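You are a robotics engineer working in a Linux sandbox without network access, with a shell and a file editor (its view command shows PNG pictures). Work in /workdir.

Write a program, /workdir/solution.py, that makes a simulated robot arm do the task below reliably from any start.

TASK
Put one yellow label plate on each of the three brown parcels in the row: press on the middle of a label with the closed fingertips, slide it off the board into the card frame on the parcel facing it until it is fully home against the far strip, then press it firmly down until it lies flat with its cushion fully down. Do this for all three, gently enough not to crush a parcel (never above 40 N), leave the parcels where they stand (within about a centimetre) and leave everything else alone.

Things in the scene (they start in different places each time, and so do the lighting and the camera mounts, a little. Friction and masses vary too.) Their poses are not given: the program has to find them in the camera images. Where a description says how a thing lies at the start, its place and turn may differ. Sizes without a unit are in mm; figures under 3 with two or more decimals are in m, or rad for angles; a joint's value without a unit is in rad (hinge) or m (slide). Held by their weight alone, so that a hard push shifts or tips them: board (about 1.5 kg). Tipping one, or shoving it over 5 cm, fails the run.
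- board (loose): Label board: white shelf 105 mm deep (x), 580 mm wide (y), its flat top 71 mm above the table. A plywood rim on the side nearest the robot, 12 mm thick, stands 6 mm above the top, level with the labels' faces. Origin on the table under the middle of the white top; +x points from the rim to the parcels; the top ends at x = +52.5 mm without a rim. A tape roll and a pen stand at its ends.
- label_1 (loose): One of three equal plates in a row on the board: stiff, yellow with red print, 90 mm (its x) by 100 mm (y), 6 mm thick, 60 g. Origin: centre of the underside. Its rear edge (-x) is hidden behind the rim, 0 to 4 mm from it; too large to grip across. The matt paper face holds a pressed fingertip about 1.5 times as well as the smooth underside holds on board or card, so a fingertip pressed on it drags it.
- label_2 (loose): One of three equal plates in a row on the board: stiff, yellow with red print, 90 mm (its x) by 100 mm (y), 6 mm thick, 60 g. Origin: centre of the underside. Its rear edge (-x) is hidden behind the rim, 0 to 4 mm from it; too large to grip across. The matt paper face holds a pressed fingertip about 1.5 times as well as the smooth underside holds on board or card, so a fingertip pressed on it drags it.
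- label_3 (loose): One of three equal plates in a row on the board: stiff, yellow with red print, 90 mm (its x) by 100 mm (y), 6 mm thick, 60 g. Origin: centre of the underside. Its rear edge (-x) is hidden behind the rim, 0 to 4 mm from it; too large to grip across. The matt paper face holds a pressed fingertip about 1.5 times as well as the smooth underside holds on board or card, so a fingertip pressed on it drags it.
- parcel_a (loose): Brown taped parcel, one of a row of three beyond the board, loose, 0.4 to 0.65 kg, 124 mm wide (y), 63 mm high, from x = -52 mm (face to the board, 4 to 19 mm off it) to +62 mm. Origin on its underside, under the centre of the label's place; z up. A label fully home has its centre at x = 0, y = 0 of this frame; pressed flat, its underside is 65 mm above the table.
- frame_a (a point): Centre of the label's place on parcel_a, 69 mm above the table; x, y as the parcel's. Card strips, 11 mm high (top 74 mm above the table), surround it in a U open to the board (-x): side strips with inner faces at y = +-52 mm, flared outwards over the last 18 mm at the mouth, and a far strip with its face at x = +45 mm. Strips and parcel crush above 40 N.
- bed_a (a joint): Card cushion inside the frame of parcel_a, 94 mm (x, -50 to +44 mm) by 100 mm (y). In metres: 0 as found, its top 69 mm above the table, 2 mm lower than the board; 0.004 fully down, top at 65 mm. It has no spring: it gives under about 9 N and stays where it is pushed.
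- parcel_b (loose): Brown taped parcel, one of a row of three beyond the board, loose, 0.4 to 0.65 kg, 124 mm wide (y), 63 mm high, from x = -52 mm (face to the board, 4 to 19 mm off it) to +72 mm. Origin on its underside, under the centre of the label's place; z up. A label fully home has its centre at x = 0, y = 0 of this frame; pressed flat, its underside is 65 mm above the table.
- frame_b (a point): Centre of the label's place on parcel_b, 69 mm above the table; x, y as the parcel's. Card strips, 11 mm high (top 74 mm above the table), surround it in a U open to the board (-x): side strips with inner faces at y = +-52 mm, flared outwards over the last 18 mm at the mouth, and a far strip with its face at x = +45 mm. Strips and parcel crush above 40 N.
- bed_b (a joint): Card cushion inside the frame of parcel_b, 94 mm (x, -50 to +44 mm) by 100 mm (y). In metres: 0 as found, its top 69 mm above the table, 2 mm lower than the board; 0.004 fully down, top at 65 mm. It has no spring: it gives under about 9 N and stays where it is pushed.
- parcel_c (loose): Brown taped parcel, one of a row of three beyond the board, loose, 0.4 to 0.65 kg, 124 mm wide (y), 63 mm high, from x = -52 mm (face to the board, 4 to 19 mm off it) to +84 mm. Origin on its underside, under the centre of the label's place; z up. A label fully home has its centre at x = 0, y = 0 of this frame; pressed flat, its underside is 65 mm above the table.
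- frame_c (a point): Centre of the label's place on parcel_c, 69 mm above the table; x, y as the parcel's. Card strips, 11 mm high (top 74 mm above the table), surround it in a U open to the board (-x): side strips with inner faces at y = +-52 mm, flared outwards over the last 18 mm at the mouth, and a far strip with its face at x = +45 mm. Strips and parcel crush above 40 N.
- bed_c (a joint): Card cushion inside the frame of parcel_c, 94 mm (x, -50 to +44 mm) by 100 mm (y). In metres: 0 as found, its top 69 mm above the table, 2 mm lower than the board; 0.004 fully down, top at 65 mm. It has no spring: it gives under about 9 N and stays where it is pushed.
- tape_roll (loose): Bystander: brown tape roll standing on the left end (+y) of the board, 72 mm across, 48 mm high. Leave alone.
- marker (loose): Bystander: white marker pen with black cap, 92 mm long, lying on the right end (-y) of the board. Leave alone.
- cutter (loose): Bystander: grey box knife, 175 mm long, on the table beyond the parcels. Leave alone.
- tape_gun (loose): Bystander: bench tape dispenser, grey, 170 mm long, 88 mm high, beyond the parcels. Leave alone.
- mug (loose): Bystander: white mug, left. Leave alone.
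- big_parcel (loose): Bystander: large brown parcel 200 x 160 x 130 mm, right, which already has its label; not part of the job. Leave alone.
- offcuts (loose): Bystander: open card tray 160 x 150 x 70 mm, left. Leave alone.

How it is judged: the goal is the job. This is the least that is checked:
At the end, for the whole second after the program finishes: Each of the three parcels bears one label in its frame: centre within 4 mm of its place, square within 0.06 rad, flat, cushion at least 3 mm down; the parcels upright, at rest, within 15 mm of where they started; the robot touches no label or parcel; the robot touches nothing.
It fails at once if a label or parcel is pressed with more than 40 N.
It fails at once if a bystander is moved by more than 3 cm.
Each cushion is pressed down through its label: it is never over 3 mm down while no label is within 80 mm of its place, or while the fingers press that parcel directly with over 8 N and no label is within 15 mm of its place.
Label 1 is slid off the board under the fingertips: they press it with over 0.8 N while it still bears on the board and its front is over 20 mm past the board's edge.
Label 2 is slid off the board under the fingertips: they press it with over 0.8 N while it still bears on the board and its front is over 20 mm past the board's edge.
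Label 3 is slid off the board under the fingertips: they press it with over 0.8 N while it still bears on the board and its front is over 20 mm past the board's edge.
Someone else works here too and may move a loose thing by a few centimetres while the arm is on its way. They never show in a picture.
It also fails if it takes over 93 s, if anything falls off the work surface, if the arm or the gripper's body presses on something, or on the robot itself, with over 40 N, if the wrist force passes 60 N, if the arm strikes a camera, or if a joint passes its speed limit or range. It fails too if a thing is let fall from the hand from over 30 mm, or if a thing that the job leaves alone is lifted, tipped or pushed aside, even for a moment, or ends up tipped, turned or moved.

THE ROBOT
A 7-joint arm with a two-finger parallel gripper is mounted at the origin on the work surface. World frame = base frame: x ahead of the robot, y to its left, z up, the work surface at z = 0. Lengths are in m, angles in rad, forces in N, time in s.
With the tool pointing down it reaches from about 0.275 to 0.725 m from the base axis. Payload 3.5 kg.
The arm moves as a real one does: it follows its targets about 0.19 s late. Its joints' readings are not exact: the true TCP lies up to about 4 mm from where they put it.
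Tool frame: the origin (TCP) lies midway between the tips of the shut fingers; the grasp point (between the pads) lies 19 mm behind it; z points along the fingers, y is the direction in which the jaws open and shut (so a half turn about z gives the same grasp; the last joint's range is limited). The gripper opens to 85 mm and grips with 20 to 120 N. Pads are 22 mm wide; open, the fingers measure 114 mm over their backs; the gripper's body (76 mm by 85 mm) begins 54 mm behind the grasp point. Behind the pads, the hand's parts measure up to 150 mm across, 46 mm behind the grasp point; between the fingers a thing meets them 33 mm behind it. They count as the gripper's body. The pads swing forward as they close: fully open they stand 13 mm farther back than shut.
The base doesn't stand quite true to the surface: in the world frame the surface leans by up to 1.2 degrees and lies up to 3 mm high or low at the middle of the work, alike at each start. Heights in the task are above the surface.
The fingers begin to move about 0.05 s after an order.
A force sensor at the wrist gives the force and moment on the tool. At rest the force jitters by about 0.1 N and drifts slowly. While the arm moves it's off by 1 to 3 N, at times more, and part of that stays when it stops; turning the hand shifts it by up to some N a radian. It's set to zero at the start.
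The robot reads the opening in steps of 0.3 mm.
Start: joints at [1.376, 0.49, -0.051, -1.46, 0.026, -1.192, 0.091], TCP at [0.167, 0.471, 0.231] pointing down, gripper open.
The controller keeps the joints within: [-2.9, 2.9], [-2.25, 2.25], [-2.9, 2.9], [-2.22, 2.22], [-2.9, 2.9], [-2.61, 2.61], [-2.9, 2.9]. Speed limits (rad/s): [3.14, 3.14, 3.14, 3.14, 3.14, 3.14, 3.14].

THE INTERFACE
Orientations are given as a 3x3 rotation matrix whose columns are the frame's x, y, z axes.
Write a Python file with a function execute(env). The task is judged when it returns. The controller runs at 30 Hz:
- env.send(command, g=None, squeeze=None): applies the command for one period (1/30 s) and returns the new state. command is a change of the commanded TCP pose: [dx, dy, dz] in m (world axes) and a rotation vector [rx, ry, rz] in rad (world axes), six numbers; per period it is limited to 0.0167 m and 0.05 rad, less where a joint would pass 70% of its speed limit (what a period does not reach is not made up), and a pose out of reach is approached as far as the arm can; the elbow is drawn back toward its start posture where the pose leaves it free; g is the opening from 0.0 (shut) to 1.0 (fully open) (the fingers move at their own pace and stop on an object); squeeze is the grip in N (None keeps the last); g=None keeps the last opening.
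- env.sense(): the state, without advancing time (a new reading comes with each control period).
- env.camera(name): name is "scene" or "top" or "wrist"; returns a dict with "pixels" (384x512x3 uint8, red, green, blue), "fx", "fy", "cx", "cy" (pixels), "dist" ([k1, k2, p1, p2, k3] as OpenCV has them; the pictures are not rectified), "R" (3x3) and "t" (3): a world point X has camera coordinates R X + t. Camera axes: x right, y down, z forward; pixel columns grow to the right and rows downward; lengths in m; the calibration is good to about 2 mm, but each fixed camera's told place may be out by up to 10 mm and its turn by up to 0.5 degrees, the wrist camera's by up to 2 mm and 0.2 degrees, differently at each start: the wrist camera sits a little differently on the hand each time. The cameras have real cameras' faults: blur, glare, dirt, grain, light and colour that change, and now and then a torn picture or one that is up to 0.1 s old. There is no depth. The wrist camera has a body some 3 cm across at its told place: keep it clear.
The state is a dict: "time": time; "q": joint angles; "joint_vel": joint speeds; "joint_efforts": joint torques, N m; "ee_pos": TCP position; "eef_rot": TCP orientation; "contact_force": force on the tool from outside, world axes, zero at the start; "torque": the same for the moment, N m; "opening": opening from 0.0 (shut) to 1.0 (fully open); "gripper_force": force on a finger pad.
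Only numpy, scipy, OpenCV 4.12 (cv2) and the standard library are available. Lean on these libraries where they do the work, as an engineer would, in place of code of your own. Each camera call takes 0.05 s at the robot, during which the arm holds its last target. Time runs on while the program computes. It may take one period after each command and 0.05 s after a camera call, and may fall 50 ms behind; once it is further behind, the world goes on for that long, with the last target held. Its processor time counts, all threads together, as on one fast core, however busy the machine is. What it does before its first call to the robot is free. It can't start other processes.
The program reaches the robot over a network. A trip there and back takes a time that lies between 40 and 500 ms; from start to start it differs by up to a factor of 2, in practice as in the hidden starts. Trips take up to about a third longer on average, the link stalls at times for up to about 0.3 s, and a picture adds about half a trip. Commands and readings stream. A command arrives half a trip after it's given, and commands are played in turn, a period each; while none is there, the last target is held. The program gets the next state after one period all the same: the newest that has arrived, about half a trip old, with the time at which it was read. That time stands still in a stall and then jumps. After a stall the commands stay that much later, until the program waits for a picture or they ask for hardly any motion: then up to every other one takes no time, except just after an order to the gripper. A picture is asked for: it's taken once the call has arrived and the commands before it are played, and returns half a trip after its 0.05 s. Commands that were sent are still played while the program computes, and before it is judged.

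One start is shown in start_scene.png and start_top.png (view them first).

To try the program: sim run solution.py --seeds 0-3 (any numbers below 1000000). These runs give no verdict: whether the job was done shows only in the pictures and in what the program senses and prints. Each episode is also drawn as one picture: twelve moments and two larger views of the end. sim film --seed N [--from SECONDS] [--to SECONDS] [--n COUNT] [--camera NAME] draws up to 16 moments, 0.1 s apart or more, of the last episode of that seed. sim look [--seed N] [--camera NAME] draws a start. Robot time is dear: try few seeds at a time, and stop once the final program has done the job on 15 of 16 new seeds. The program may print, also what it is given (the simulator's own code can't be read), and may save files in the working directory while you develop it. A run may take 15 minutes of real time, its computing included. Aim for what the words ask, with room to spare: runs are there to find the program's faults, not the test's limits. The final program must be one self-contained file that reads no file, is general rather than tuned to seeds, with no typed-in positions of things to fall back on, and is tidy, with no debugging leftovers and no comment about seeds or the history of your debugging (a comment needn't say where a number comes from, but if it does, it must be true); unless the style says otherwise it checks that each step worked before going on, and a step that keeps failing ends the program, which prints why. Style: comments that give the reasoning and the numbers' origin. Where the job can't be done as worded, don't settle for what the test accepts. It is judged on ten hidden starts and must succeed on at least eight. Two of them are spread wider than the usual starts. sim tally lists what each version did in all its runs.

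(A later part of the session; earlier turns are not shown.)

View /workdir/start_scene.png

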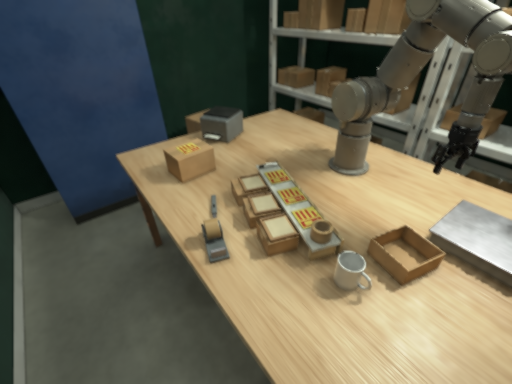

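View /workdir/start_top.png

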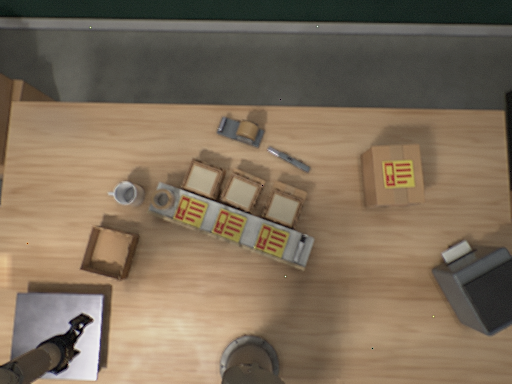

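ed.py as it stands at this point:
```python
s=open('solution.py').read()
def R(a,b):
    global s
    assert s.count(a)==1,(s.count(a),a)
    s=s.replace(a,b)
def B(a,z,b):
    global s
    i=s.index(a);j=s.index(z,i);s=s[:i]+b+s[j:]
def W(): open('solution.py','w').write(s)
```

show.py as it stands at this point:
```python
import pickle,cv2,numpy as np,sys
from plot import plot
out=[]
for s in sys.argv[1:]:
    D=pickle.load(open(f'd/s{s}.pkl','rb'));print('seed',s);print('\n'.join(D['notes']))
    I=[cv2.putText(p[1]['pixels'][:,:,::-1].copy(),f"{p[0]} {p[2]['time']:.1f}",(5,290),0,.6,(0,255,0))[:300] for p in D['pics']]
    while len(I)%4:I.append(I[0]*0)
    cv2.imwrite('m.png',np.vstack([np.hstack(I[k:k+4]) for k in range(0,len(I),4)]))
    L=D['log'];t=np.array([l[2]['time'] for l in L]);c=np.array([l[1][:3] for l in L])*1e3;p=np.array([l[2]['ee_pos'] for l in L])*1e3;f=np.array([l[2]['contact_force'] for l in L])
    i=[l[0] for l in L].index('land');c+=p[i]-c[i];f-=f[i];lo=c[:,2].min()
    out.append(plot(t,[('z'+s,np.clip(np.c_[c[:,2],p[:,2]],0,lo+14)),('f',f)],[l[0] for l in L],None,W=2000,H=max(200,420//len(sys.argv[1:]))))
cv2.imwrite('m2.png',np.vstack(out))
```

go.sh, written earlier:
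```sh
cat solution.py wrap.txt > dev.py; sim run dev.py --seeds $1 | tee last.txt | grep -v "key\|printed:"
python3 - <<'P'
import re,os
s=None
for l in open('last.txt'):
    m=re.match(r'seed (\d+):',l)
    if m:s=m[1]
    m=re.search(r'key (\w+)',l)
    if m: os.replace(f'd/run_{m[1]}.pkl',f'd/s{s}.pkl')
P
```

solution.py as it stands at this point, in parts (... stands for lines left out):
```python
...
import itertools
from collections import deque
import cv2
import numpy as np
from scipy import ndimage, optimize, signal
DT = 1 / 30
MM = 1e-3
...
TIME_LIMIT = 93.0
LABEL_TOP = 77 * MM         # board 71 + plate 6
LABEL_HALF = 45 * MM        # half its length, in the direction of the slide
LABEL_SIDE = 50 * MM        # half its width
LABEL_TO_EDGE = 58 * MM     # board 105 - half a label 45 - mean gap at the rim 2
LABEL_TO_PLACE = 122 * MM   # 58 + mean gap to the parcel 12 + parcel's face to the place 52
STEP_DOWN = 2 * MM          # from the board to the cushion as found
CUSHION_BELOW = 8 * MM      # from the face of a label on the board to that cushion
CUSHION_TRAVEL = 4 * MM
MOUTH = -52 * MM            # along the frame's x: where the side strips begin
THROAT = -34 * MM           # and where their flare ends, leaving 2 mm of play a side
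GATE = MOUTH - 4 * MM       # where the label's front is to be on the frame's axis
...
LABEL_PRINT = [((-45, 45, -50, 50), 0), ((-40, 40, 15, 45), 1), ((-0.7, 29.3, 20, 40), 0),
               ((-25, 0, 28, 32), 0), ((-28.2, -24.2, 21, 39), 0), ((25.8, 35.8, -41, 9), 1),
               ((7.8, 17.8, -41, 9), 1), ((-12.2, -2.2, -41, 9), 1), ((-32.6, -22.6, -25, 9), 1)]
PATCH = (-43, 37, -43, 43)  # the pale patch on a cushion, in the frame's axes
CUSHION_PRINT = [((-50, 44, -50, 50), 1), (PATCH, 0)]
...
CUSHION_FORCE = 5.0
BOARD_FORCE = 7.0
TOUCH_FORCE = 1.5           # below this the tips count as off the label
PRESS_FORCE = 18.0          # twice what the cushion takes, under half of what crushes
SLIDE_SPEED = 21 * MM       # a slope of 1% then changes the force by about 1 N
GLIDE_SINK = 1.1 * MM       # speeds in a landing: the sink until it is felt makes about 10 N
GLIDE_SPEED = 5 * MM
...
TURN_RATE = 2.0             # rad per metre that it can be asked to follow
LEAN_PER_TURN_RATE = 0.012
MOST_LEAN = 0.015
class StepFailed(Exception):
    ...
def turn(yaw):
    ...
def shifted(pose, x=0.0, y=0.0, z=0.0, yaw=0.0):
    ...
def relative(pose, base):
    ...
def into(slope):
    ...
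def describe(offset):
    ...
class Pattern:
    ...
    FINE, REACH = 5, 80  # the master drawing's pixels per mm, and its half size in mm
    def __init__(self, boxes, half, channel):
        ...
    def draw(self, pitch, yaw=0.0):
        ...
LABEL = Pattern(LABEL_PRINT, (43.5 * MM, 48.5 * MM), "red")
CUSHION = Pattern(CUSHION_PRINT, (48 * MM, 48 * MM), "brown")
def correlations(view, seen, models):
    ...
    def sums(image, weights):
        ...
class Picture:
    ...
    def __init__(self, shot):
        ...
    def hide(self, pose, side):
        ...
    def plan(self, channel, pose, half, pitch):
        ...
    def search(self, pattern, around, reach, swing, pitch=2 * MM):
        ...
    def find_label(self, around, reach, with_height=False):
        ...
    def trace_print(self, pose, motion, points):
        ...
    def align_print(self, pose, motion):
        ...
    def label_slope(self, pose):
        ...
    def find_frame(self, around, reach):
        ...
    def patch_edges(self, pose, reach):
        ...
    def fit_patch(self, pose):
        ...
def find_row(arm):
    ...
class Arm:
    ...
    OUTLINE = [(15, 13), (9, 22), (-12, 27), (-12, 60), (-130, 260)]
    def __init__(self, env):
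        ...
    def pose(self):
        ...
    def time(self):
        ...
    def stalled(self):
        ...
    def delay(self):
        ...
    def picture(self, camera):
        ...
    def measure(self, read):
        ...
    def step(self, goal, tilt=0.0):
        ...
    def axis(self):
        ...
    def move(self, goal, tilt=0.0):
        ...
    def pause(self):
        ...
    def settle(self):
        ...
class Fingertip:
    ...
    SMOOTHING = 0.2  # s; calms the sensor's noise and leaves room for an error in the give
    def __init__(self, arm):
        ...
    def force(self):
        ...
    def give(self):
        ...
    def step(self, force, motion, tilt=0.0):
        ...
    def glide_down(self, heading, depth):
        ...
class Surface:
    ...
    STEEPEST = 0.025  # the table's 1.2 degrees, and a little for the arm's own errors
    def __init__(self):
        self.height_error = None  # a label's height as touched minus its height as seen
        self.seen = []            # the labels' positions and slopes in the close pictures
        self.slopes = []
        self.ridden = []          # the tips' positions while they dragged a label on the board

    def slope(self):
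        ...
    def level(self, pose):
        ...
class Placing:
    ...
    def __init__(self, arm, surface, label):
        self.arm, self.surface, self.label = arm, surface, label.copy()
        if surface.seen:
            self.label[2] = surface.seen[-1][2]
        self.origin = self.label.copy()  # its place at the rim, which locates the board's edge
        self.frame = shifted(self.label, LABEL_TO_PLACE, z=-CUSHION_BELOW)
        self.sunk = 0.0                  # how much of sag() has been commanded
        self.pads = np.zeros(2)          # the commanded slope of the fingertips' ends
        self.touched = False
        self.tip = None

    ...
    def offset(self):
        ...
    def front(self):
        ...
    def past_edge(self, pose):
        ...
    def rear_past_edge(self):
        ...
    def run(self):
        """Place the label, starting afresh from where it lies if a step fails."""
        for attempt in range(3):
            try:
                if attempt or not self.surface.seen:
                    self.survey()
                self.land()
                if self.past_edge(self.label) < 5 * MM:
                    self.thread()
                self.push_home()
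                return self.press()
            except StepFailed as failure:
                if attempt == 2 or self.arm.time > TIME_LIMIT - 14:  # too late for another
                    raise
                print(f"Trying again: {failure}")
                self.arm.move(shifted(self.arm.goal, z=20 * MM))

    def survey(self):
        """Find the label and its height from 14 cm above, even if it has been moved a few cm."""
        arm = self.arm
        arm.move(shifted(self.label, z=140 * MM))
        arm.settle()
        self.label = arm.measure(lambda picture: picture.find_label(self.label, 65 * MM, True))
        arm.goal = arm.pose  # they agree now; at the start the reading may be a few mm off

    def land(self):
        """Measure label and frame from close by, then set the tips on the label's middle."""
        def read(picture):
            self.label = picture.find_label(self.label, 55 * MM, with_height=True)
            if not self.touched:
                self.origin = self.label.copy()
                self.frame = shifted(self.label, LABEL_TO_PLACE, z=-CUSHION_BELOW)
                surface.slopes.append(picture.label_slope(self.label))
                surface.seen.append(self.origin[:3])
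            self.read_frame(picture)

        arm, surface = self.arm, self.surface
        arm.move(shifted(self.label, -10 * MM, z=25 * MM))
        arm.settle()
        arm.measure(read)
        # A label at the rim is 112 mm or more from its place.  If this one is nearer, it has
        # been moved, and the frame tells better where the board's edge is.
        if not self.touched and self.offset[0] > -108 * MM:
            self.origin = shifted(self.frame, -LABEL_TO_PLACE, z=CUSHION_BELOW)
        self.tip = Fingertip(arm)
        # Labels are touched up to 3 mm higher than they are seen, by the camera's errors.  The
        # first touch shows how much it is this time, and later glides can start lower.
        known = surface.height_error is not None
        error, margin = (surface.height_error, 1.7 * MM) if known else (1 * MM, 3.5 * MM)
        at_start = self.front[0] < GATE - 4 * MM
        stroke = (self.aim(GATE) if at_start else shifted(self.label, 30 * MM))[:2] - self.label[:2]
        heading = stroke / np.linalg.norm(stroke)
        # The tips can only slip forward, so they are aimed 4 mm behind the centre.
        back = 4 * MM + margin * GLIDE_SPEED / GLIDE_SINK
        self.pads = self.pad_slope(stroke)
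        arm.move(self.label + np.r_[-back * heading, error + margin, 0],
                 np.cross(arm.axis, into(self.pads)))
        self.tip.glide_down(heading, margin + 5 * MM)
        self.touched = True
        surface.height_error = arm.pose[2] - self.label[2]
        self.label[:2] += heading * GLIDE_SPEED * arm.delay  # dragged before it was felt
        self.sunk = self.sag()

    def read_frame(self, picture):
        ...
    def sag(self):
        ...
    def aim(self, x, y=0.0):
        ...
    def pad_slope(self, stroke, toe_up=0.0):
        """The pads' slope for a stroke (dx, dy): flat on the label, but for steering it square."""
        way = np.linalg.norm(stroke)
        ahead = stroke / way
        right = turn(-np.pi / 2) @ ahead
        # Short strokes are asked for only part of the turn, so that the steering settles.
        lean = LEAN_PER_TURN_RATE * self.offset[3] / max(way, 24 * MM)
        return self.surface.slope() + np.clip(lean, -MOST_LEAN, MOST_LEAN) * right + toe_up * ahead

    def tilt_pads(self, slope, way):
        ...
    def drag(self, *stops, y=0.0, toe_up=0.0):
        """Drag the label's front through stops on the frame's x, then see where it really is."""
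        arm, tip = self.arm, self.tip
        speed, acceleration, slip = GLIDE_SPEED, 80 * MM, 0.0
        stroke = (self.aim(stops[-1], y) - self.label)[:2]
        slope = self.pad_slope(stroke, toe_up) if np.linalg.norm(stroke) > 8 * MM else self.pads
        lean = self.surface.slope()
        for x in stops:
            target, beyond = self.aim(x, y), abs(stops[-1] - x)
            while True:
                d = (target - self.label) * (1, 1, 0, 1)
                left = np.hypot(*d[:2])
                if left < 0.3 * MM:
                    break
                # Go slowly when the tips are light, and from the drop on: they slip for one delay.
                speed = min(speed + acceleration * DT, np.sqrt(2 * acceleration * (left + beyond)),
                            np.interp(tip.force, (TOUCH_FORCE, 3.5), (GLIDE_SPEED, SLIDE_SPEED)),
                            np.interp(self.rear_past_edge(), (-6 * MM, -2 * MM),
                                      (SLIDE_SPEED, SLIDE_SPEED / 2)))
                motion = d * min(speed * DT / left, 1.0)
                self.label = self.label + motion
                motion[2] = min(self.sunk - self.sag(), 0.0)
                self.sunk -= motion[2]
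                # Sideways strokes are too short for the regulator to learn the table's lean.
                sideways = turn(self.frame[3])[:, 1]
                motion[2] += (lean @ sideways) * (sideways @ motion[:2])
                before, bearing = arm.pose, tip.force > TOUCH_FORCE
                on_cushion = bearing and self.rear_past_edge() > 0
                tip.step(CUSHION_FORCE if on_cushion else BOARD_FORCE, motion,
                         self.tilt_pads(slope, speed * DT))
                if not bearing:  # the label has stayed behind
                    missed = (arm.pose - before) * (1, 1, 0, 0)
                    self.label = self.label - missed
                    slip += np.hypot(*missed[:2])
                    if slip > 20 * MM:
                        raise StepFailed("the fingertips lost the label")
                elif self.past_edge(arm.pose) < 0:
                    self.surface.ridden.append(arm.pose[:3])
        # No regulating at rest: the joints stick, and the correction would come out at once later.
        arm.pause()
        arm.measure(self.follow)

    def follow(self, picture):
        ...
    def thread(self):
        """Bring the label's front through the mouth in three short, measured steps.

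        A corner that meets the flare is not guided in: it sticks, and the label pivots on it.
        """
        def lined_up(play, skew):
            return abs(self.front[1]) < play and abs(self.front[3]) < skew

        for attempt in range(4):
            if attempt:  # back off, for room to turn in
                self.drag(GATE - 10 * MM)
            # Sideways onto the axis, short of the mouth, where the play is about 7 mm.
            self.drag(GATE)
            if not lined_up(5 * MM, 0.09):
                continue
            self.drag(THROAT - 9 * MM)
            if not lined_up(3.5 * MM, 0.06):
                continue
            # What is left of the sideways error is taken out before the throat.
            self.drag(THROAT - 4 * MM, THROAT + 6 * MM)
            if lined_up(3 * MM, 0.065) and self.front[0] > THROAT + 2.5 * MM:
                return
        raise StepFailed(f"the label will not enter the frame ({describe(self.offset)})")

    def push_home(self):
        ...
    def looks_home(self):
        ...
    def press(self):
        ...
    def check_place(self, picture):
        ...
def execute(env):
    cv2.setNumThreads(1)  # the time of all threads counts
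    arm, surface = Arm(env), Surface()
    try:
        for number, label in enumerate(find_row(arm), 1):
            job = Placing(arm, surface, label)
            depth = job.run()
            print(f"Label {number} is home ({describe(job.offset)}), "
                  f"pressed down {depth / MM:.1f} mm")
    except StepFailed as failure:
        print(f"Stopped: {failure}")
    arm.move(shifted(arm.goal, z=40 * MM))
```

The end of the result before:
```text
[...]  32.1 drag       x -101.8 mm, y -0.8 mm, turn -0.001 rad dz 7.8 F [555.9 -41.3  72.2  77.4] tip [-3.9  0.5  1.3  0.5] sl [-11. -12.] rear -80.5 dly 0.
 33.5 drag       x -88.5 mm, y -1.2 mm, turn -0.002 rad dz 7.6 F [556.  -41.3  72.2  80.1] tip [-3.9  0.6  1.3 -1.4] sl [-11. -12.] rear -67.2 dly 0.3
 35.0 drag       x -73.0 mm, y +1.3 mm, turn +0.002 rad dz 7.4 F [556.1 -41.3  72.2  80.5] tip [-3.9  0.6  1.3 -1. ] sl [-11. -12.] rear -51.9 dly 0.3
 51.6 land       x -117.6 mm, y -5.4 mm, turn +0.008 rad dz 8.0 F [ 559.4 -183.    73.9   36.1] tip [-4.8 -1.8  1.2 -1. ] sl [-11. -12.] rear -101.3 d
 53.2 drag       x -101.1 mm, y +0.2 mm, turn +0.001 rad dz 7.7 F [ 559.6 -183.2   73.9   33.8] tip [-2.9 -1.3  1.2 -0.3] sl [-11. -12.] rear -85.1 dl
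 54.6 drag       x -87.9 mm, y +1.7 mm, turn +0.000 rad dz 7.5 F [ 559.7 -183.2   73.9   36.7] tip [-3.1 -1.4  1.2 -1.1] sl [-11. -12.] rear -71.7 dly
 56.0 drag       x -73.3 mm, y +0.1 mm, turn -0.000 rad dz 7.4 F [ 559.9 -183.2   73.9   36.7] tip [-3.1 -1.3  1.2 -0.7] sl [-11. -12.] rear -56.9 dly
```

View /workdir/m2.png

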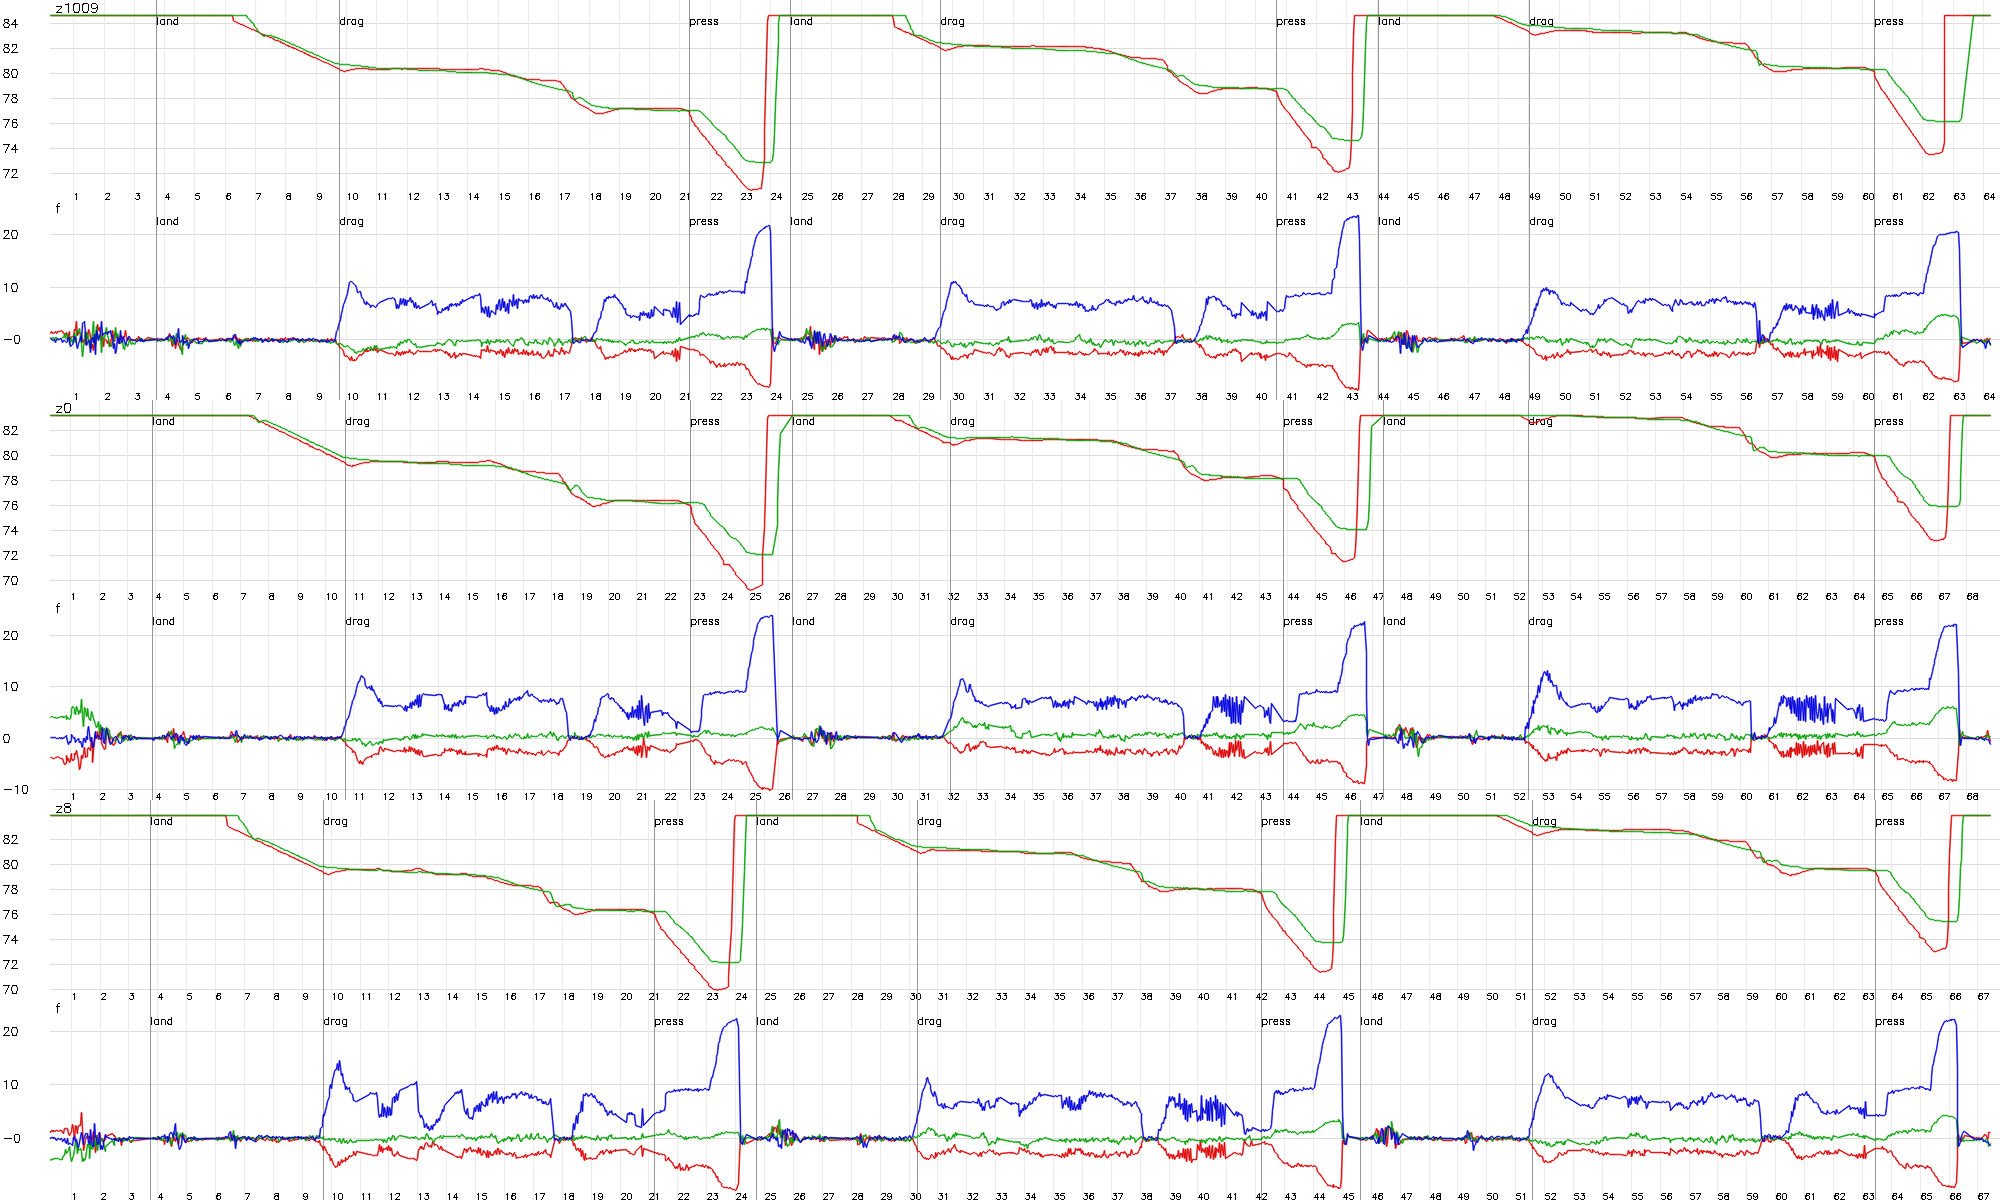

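```bash
cd /workdir; python3 - <<'E'
from ed import *
R('''        back = 4 * MM + margin * GLIDE_SPEED / GLIDE_SINK
''','''        spot = shifted(self.label, -4 * MM, z=error)
''')
R("self.label + np.r_[-back * heading, error + margin, 0],","spot + margin * np.r_[-heading * GLIDE_SPEED / GLIDE_SINK, 1, 0],")
R('''        """The pads' slope for a stroke (dx, dy): flat on the label, but for steering it square."""
''','''        """The pads' slope for a stroke (dx, dy).

        They lie flat on the label, since a corner that bore alone would send it askew; only to
        steer a skew label square do they lean to one side.
        """
''')
R("        lean = self.surface.slope()\n","        rise = self.surface.slope()\n");R("(lean @ sideways)","(rise @ sideways)")
W()
E
sed -i 's/_STOP=91.5/_STOP=31/' wrap.txt; cat >> wrap.txt <<'E'
_dr=Placing.drag;_n=[0]
def _t(s,*a,**k):
    _n[0]+=1
    if _n[0]==2: k['y']=.0042
    _dr(s,*a,**k)
    if _n[0]==2 and abs(s.front[1])<.0036: s.label=shifted(s.label,0,.0037-s.front[1])
Placing.drag=_t
E
bash go.sh 15 | grep "^seed\|Label\|Trying\|peaks"; cp wrap0.txt wrap.txt; python3 show.py 15 | cut -c1-130; python3 -c "
import pickle
L=pickle.load(open('d/s15.pkl','rb'))['log'];print(max(l[2]['contact_force'][2] for l in L if l[0]=='drag'))"; sed -n '/    def land/,/    def follow/p' solution.py; awk 'length>100{print FNR}' solution.py
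```

```text
seed 15: stopped at 31.77 s: the program stopped with an error, or used up its computing time (31.77 s)
  peaks (forces smoothed over 0.04 s; joint_speed as a share of its limit): {'wrist_N': 21.99, 'joint_speed': 0.18}
seed 15 drawn, picture: /workdir/pics/film_40_15.png
seed 15
  3.2 survey     x -122.6 mm, y -8.2 mm, turn -0.003 rad dz 6.9 F [562.5 305.9  69.   11.1] tip [  1.9   8.6 145.3   1.9] sl 0 rea
 11.2 land       x -121.7 mm, y +11.7 mm, turn -0.058 rad dz 8.0 F [564.3 291.7  69.   66.3] tip [-1.3 -1.1  0.   0.1] sl [-11. -1
 13.0 drag       x -100.5 mm, y +0.4 mm, turn -0.011 rad dz 7.9 F [564.2 291.8  69.   64.9] tip [ 0.3 -2.2  0.  -0.8] sl [-11. -14
 14.4 drag       x -88.2 mm, y +3.1 mm, turn -0.002 rad dz 7.7 F [564.2 292.   69.   68.1] tip [ 0.  -2.   0.  -2.2] sl [-11. -15.
 16.2 drag       x -106.9 mm, y +0.2 mm, turn +0.007 rad dz 7.9 F [564.2 291.9  69.   66. ] tip [-0.6 -2.1  0.  -3.8] sl [-11. -15
 17.2 drag       x -105.1 mm, y -0.4 mm, turn +0.005 rad dz 8.0 F [564.2 291.9  69.   64.9] tip [ 0.6 -2.1  0.  -9.7] sl [-11. -15
 19.2 drag       x -91.3 mm, y +0.5 mm, turn -0.007 rad dz 7.7 F [564.2 291.9  69.   67.3] tip [ 3.4 -1.6  0.  -6.4] sl [-11. -15.
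 20.8 drag       x -73.4 mm, y -0.1 mm, turn -0.001 rad dz 7.5 F [564.5 292.   69.   68.7] tip [ 3.4 -1.6  0.  -7.2] sl [-11. -15.
 26.8 drag       x -4.6 mm, y -0.6 mm, turn -0.001 rad dz 4.3 F [564.5 292.   69.   68.7] tip [13.6 -1.6  0.  -4. ] sl [-11. -15.]
 28.2 drag       x -1.2 mm, y -0.5 mm, turn -0.003 rad dz 4.2 F [564.5 292.   69.   68.7] tip [16.7 -1.5  0.  -1.6] sl [-11. -15.]
 29.1 drag       x -1.2 mm, y -0.4 mm, turn -0.004 rad dz 4.1 F [564.5 292.   69.   68.7] tip [19.8 -1.6  0.   2.3] sl [-11. -15.]
 31.0 press      x -1.2 mm, y -0.4 mm, turn -0.004 rad dz 4.1 F [564.5 292.   69.   68.7] tip [20.5 -1.6 -3.8  3.3] sl [-11. -15.]
13.928045594231547
    def land(self):
        """Measure label and frame from close by, then set the tips on the label's middle."""
        def read(picture):
            self.label = picture.find_label(self.label, 55 * MM, with_height=True)
            if not self.touched:
                self.origin = self.label.copy()
                self.frame = shifted(self.label, LABEL_TO_PLACE, z=-CUSHION_BELOW)
                surface.slopes.append(picture.label_slope(self.label))
                surface.seen.append(self.origin[:3])
            self.read_frame(picture)

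        arm, surface = self.arm, self.surface
        arm.move(shifted(self.label, -10 * MM, z=25 * MM))
        arm.settle()
        arm.measure(read)
        # A label at the rim is 112 mm or more from its place.  If this one is nearer, it has
        # been moved, and the frame tells better where the board's edge is.
        if not self.touched and self.offset[0] > -108 * MM:
            self.origin = shifted(self.frame, -LABEL_TO_PLACE, z=CUSHION_BELOW)
        self.tip = Fingertip(arm)
        # Labels are touched up to 3 mm higher than they are seen, by the camera's errors.  The
        # first touch shows how much it is this time, and later glides can start lower.
        known = surface.height_error is not None
        error, margin = (surface.height_error, 1.7 * MM) if known else (1 * MM, 3.5 * MM)
        at_start = self.front[0] < GATE - 4 * MM
        stroke = (self.aim(GATE) if at_start else shifted(self.label, 30 * MM))[:2] - self.label[:2]
        heading = stroke / np.linalg.norm(stroke)
        # The tips can only slip forward, so they are aimed 4 mm behind the centre.
        spot = shifted(self.label, -4 * MM, z=error)
        self.pads = self.pad_slope(stroke)
        arm.move(spot + margin * np.r_[-heading * GLIDE_SPEED / GLIDE_SINK, 1, 0],
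                 np.cross(arm.axis, into(self.pads)))
        self.tip.glide_down(heading, margin + 5 * MM)
        self.touched = True
        surface.height_error = arm.pose[2] - self.label[2]
        self.label[:2] += heading * GLIDE_SPEED * arm.delay  # dragged before it was felt
        self.sunk = self.sag()

    def read_frame(self, picture):
        """Measure the frame, unless the label covers too much of the cushion."""
        if self.front[0] > -10 * MM:
            return
        picture.hide(self.label, [(47, 52), (-47, 52)])
        # Once the label covers the patch's near edge, a search could not tell the frame's x.
        if self.front[0] < MOUTH + 4 * MM:
            self.frame = picture.find_frame(self.frame, 55 * MM)
        elif (frame := picture.fit_patch(self.frame)) is not None:
            self.frame = frame
        else:
            raise StepFailed("the frame is not where it was")

    def sag(self):
        """How far the commanded height must sink below its level on the board.

        As the tips pass the edge, the label's front tips onto the cushion and they go down
        about half the step (the table is from measured slides).  The rest comes as the rear
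        drops, and 0.5 mm more: by about that much the arm springs up when the load is off it.
        """
        tipped = np.interp(self.past_edge(self.arm.goal) / MM, (3, 14, 22, 30, 45),
                           (0, 0.45, 0.72, 0.86, 1.05)) * MM
        return np.interp(self.rear_past_edge(), (0, 4 * MM), (tipped, STEP_DOWN + 0.5 * MM))

    def aim(self, x, y=0.0):
        """The label's pose with its front at x, y in the frame, as square as it can be by then."""
        way = np.hypot(*(self.front[:2] - (x, y)))
        yaw = self.offset[3] - np.clip(self.offset[3], -TURN_RATE * way, TURN_RATE * way)
        return shifted(shifted(self.frame, x, y, yaw=yaw), -LABEL_HALF)

    def pad_slope(self, stroke, toe_up=0.0):
        """The pads' slope for a stroke (dx, dy).

        They lie flat on the label, since a corner that bore alone would send it askew; only to
        steer a skew label square do they lean to one side.
        """
        way = np.linalg.norm(stroke)
        ahead = stroke / way
        right = turn(-np.pi / 2) @ ahead
        # Short strokes are asked for only part of the turn, so that the steering settles.
        lean = LEAN_PER_TURN_RATE * self.offset[3] / max(way, 24 * MM)
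        return self.surface.slope() + np.clip(lean, -MOST_LEAN, MOST_LEAN) * right + toe_up * ahead

    def tilt_pads(self, slope, way):
        """The hand's rotation toward a slope of the pads over a bit of way.

        At 1 rad per metre the wrist, about 0.3 m up, keeps its direction, and so do the joints.
        """
        before, change = self.pads, slope - self.pads
        self.pads = before + change / max(np.linalg.norm(change) / way, 1.0)
        return np.cross(into(before), into(self.pads))

    def drag(self, *stops, y=0.0, toe_up=0.0):
        """Drag the label's front through stops on the frame's x, then see where it really is."""
        arm, tip = self.arm, self.tip
        speed, acceleration, slip = GLIDE_SPEED, 80 * MM, 0.0
        stroke = (self.aim(stops[-1], y) - self.label)[:2]
        slope = self.pad_slope(stroke, toe_up) if np.linalg.norm(stroke) > 8 * MM else self.pads
        rise = self.surface.slope()
        for x in stops:
            target, beyond = self.aim(x, y), abs(stops[-1] - x)
            while True:
                d = (target - self.label) * (1, 1, 0, 1)
                left = np.hypot(*d[:2])
                if left < 0.3 * MM:
                    break
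                # Go slowly when the tips are light, and from the drop on: they slip for one delay.
                speed = min(speed + acceleration * DT, np.sqrt(2 * acceleration * (left + beyond)),
                            np.interp(tip.force, (TOUCH_FORCE, 3.5), (GLIDE_SPEED, SLIDE_SPEED)),
                            np.interp(self.rear_past_edge(), (-6 * MM, -2 * MM),
                                      (SLIDE_SPEED, SLIDE_SPEED / 2)))
                motion = d * min(speed * DT / left, 1.0)
                self.label = self.label + motion
                motion[2] = min(self.sunk - self.sag(), 0.0)
                self.sunk -= motion[2]
                # Sideways strokes are too short for the regulator to learn the table's lean.
                sideways = turn(self.frame[3])[:, 1]
                motion[2] += (rise @ sideways) * (sideways @ motion[:2])
                before, bearing = arm.pose, tip.force > TOUCH_FORCE
                on_cushion = bearing and self.rear_past_edge() > 0
                tip.step(CUSHION_FORCE if on_cushion else BOARD_FORCE, motion,
                         self.tilt_pads(slope, speed * DT))
                if not bearing:  # the label has stayed behind
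                    missed = (arm.pose - before) * (1, 1, 0, 0)
                    self.label = self.label - missed
                    slip += np.hypot(*missed[:2])
                    if slip > 20 * MM:
                        raise StepFailed("the fingertips lost the label")
                elif self.past_edge(arm.pose) < 0:
                    self.surface.ridden.append(arm.pose[:3])
        # No regulating at rest: the joints stick, and the correction would come out at once later.
        arm.pause()
        arm.measure(self.follow)

    def follow(self, picture):
```

```bash
cd /workdir; sed -i 's/aimed 4 mm behind/aimed 7 mm behind/; s/shifted(self.label, -4 \* MM, z=error)/shifted(self.label, -7 * MM, z=error)/' solution.py; md5sum solution.py; sim run solution.py --seeds 2000-2005 | tee g1.txt | grep -v "drawn\|printed" | sed 's/(forces.*limit)//'
```

```text
eb87d2f62bd71e226011596858170208  solution.py
seed 2000: ran (68.75 s, 0.05 s of it while the program computed)
  peaks : {'wrist_N': 24.76, 'joint_speed': 0.29}
    Label 1 is home (x -0.8 mm, y +0.4 mm, turn -0.003 rad), pressed down 4.4 mm
    Label 2 is home (x -0.1 mm, y +0.6 mm, turn -0.013 rad), pressed down 4.1 mm
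    Label 3 is home (x -0.1 mm, y +0.2 mm, turn -0.012 rad), pressed down 4.0 mm
seed 2001: ran (66.93 s, 0.05 s of it while the program computed)
  peaks : {'wrist_N': 24.31, 'joint_speed': 0.26}
    Label 1 is home (x -0.9 mm, y -0.4 mm, turn -0.023 rad), pressed down 4.1 mm
    Label 2 is home (x -0.5 mm, y -1.0 mm, turn -0.001 rad), pressed down 4.0 mm
    Label 3 is home (x -0.2 mm, y -0.8 mm, turn -0.010 rad), pressed down 4.0 mm
seed 2002: ran (68.53 s, 0.05 s of it while the program computed)
  peaks : {'wrist_N': 23.55, 'joint_speed': 0.28}
    Label 1 is home (x -0.7 mm, y -0.7 mm, turn -0.011 rad), pressed down 4.1 mm
    Label 2 is home (x -1.0 mm, y -1.0 mm, turn -0.001 rad), pressed down 4.0 mm
    Label 3 is home (x -0.5 mm, y -1.4 mm, turn -0.005 rad), pressed down 4.0 mm
seed 2003: ran (66.63 s, 0.05 s of it while the program computed)
  peaks : {'wrist_N': 24.44, 'joint_speed': 0.26}
    Label 1 is home (x -0.2 mm, y -0.0 mm, turn -0.011 rad), pressed down 4.1 mm
    Label 2 is home (x -0.1 mm, y +0.0 mm, turn -0.010 rad), pressed down 4.0 mm
    Label 3 is home (x -0.1 mm, y -1.5 mm, turn -0.009 rad), pressed down 4.0 mm
seed 2004: ran (72.83 s)
  peaks : {'wrist_N': 25.25, 'joint_speed': 0.32}
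    Label 1 is home (x -0.6 mm, y -0.1 mm, turn -0.033 rad), pressed down 4.4 mm
    Label 2 is home (x +0.5 mm, y +0.9 mm, turn -0.006 rad), pressed down 4.2 mm
    Label 3 is home (x +0.6 mm, y -1.0 mm, turn -0.014 rad), pressed down 4.2 mm
seed 2005: ran (69.89 s)
  peaks : {'wrist_N': 24.22, 'joint_speed': 0.25}
    Label 1 is home (x -1.6 mm, y -0.6 mm, turn -0.037 rad), pressed down 4.0 mm
    Label 2 is home (x -1.6 mm, y -1.1 mm, turn +0.013 rad), pressed down 4.1 mm
    Label 3 is home (x -0.5 mm, y -0.1 mm, turn -0.008 rad), pressed down 4.0 mm
6 run
```

```bash
cd /workdir; cp solution.py v7.py; sed -i 's/_STOP=91.5/_STOP=25/' wrap.txt; bash go.sh 2004,2005 | grep "^seed"; cp wrap0.txt wrap.txt; python3 show.py 2004 2005 | cut -c1-150
```

```text
seed 2004: stopped at 25.87 s: the program stopped with an error, or used up its computing time (25.87 s)
seed 2005: stopped at 25.82 s: the program stopped with an error, or used up its computing time (25.82 s)
seed 2004 drawn, picture: /workdir/pics/film_48_2004.png
seed 2005 drawn, picture: /workdir/pics/film_48_2005.png
seed 2004
  4.3 survey     x -120.0 mm, y -7.3 mm, turn -0.003 rad dz 8.6 F [ 647.3    4.4   69.  -468.8] tip [ -0.9   8.3 143.6   1.5] sl 0 rear -101.2 dly 0.4
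 12.5 land       x -117.5 mm, y -4.0 mm, turn -0.018 rad dz 8.0 F [ 646.4    2.6   71.8 -456. ] tip [-1.8  1.4 -0.7  0.2] sl [ -1. -25.] rear -101.0 d
 14.1 drag       x -101.5 mm, y +0.3 mm, turn -0.012 rad dz 7.8 F [ 647.     2.6   71.8 -451.4] tip [ 0.3  1.8 -0.7  5.2] sl [ -1. -25.] rear -85.1 dl
 15.5 drag       x -88.2 mm, y +0.4 mm, turn -0.002 rad dz 7.7 F [ 647.2    2.5   71.8 -450.2] tip [ 0.   1.7 -0.7  6. ] sl [ -5. -24.] rear -72.2 dly
 17.0 drag       x -73.9 mm, y -0.1 mm, turn -0.001 rad dz 7.7 F [ 647.7    2.4   71.8 -451.3] tip [ 0.2  1.5 -0.7  8.3] sl [ -9. -23.] rear -57.3 dly
 23.1 drag       x -0.5 mm, y -0.1 mm, turn -0.034 rad dz 5.2 F [ 647.7    2.4   71.8 -451.3] tip [ 7.1  2.1 -0.7 44.1] sl [-11. -22.] rear 16.6 dly 0
 24.1 drag       x -0.4 mm, y +0.0 mm, turn -0.036 rad dz 5.2 F [ 647.7    2.4   71.8 -451.3] tip [10.1  2.  -0.7 51.8] sl [-11. -22.] rear 16.6 dly 0
 25.0 press      x -0.4 mm, y +0.0 mm, turn -0.036 rad dz 5.2 F [ 647.7    2.4   71.8 -451.3] tip [10.2  2.  -2.  52.3] sl [-11. -22.] rear 16.6 dly 0
seed 2005
  3.6 survey     x -127.4 mm, y -5.0 mm, turn -0.005 rad dz 7.8 F [546.4 165.3  69.  389.3] tip [  6.8   4.9 144.4   3.7] sl 0 rear -108.6 dly 0.36 sc
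  9.9 land       x -121.3 mm, y +12.8 mm, turn -0.061 rad dz 8.0 F [547.1 152.8  70.  445.3] tip [-11.4   2.3   1.6  -0.1] sl [-13. -21.] rear -101.2 
 11.8 drag       x -100.8 mm, y +0.9 mm, turn -0.008 rad dz 7.8 F [547.1 153.   70.  443.2] tip [-9.2  1.   1.6 -6.5] sl [-13. -21.] rear -82.5 dly 0.
 13.7 drag       x -88.6 mm, y -0.2 mm, turn -0.004 rad dz 7.5 F [547.1 152.9  70.  445. ] tip [-7.8  0.9  1.6 -3.3] sl [-11. -21.] rear -70.5 dly 0.4
 15.2 drag       x -73.4 mm, y +0.1 mm, turn -0.001 rad dz 7.3 F [547.3 153.   70.  445.3] tip [-7.8  0.9  1.6 -2.5] sl [-10. -20.] rear -55.3 dly 0.4
 21.2 drag       x -3.0 mm, y -0.3 mm, turn -0.039 rad dz 4.0 F [547.3 153.   70.  445.3] tip [ 0.9  1.1  1.6 36.9] sl [ -9. -19.] rear 16.9 dly 0.40 
 22.3 drag       x -1.6 mm, y -0.5 mm, turn -0.041 rad dz 4.0 F [547.3 153.   70.  445.3] tip [ 3.9  0.9  1.6 47.4] sl [ -9. -19.] rear 18.4 dly 0.40 
 23.3 drag       x -1.5 mm, y -0.5 mm, turn -0.040 rad dz 3.9 F [547.3 153.   70.  445.3] tip [ 6.7  0.8  1.6 52.5] sl [ -9. -19.] rear 18.4 dly 0.40 
 25.0 press      x -1.5 mm, y -0.5 mm, turn -0.040 rad dz 3.9 F [547.3 153.   70.  445.3] tip [ 7.3  0.7 -1.6 53.7] sl [ -9. -19.] rear 18.4 dly 0.40
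```

```bash
cd /workdir; python3 - <<'E'
from ed import *
R('''        self.height_error = None  # a label's height''','''        self.height = LABEL_TOP   # of the label that was last seen on the board
        self.height_error = None  # a label's height''')
R('''        if surface.seen:
            self.label[2] = surface.seen[-1][2]
''','')
R('''                if attempt or not self.surface.seen:
                    self.survey()
''','''                if attempt:
                    self.survey()
                self.look_closely()
''')
R('''        arm.goal = arm.pose  # they agree''','''        if not self.touched:
            self.surface.height = self.label[2]
        arm.goal = arm.pose  # they agree''')
B("    def land(self):","        # A label at the rim is",'''    def look_closely(self, with_frame=True):
        """Measure label and frame with the tips 25 mm above the label."""
        def read(picture):
            self.label = picture.find_label(self.label, 55 * MM, with_height=True)
            if not self.touched:
                self.origin = self.label.copy()
                self.frame = shifted(self.label, LABEL_TO_PLACE, z=-CUSHION_BELOW)
                surface.slopes.append(picture.label_slope(self.label))
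                surface.seen.append(self.origin[:3])
                surface.height = self.label[2]
            if with_frame:
                self.read_frame(picture)

        arm, surface = self.arm, self.surface
        if not self.touched:
            self.label[2] = surface.height
        arm.move(shifted(self.label, -10 * MM, z=25 * MM))
        arm.settle()
        arm.measure(read)

    def land(self):
        """Set the tips on the label's middle, ready for the first stroke."""
        arm, surface = self.arm, self.surface
''')
R('''        for number, label in enumerate(find_row(arm), 1):
            job = Placing(arm, surface, label)
''','''        jobs = [Placing(arm, surface, label) for label in find_row(arm)]
        jobs[0].survey()
        # Two labels' heights give the lean along the row better than one label's perspective.
        jobs[1].look_closely(with_frame=False)
        for number, job in enumerate(jobs, 1):
''')
R('''# Labels are touched up to 3 mm higher than they are seen, by the camera's errors.  The
        # first touch''','''# By the camera's errors a label is touched from 1 mm below to 3 mm above where it is seen.
        # The first touch''')
W()
E
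awk 'length>100{print FNR}' solution.py; md5sum solution.py; sim run solution.py --seeds 2004,2005 | grep -v "drawn\|printed" | sed 's/(forces.*limit)//'
```

```text
62ab67a359c90706ba1161cfa5d618fa  solution.py
seed 2004: ran (74.9 s)
  peaks : {'wrist_N': 24.61, 'joint_speed': 0.3}
    Label 1 is home (x -0.5 mm, y +0.1 mm, turn -0.008 rad), pressed down 4.1 mm
    Label 2 is home (x +0.2 mm, y -0.2 mm, turn -0.007 rad), pressed down 4.2 mm
    Label 3 is home (x +0.4 mm, y -0.6 mm, turn -0.010 rad), pressed down 4.2 mm
seed 2005: ran (72.31 s)
  peaks : {'wrist_N': 24.83, 'joint_speed': 0.25}
    Label 1 is home (x -0.6 mm, y -1.0 mm, turn -0.015 rad), pressed down 4.1 mm
    Label 2 is home (x -1.4 mm, y -0.8 mm, turn +0.007 rad), pressed down 4.1 mm
    Label 3 is home (x -0.4 mm, y -0.2 mm, turn -0.007 rad), pressed down 4.0 mm
2 run
```

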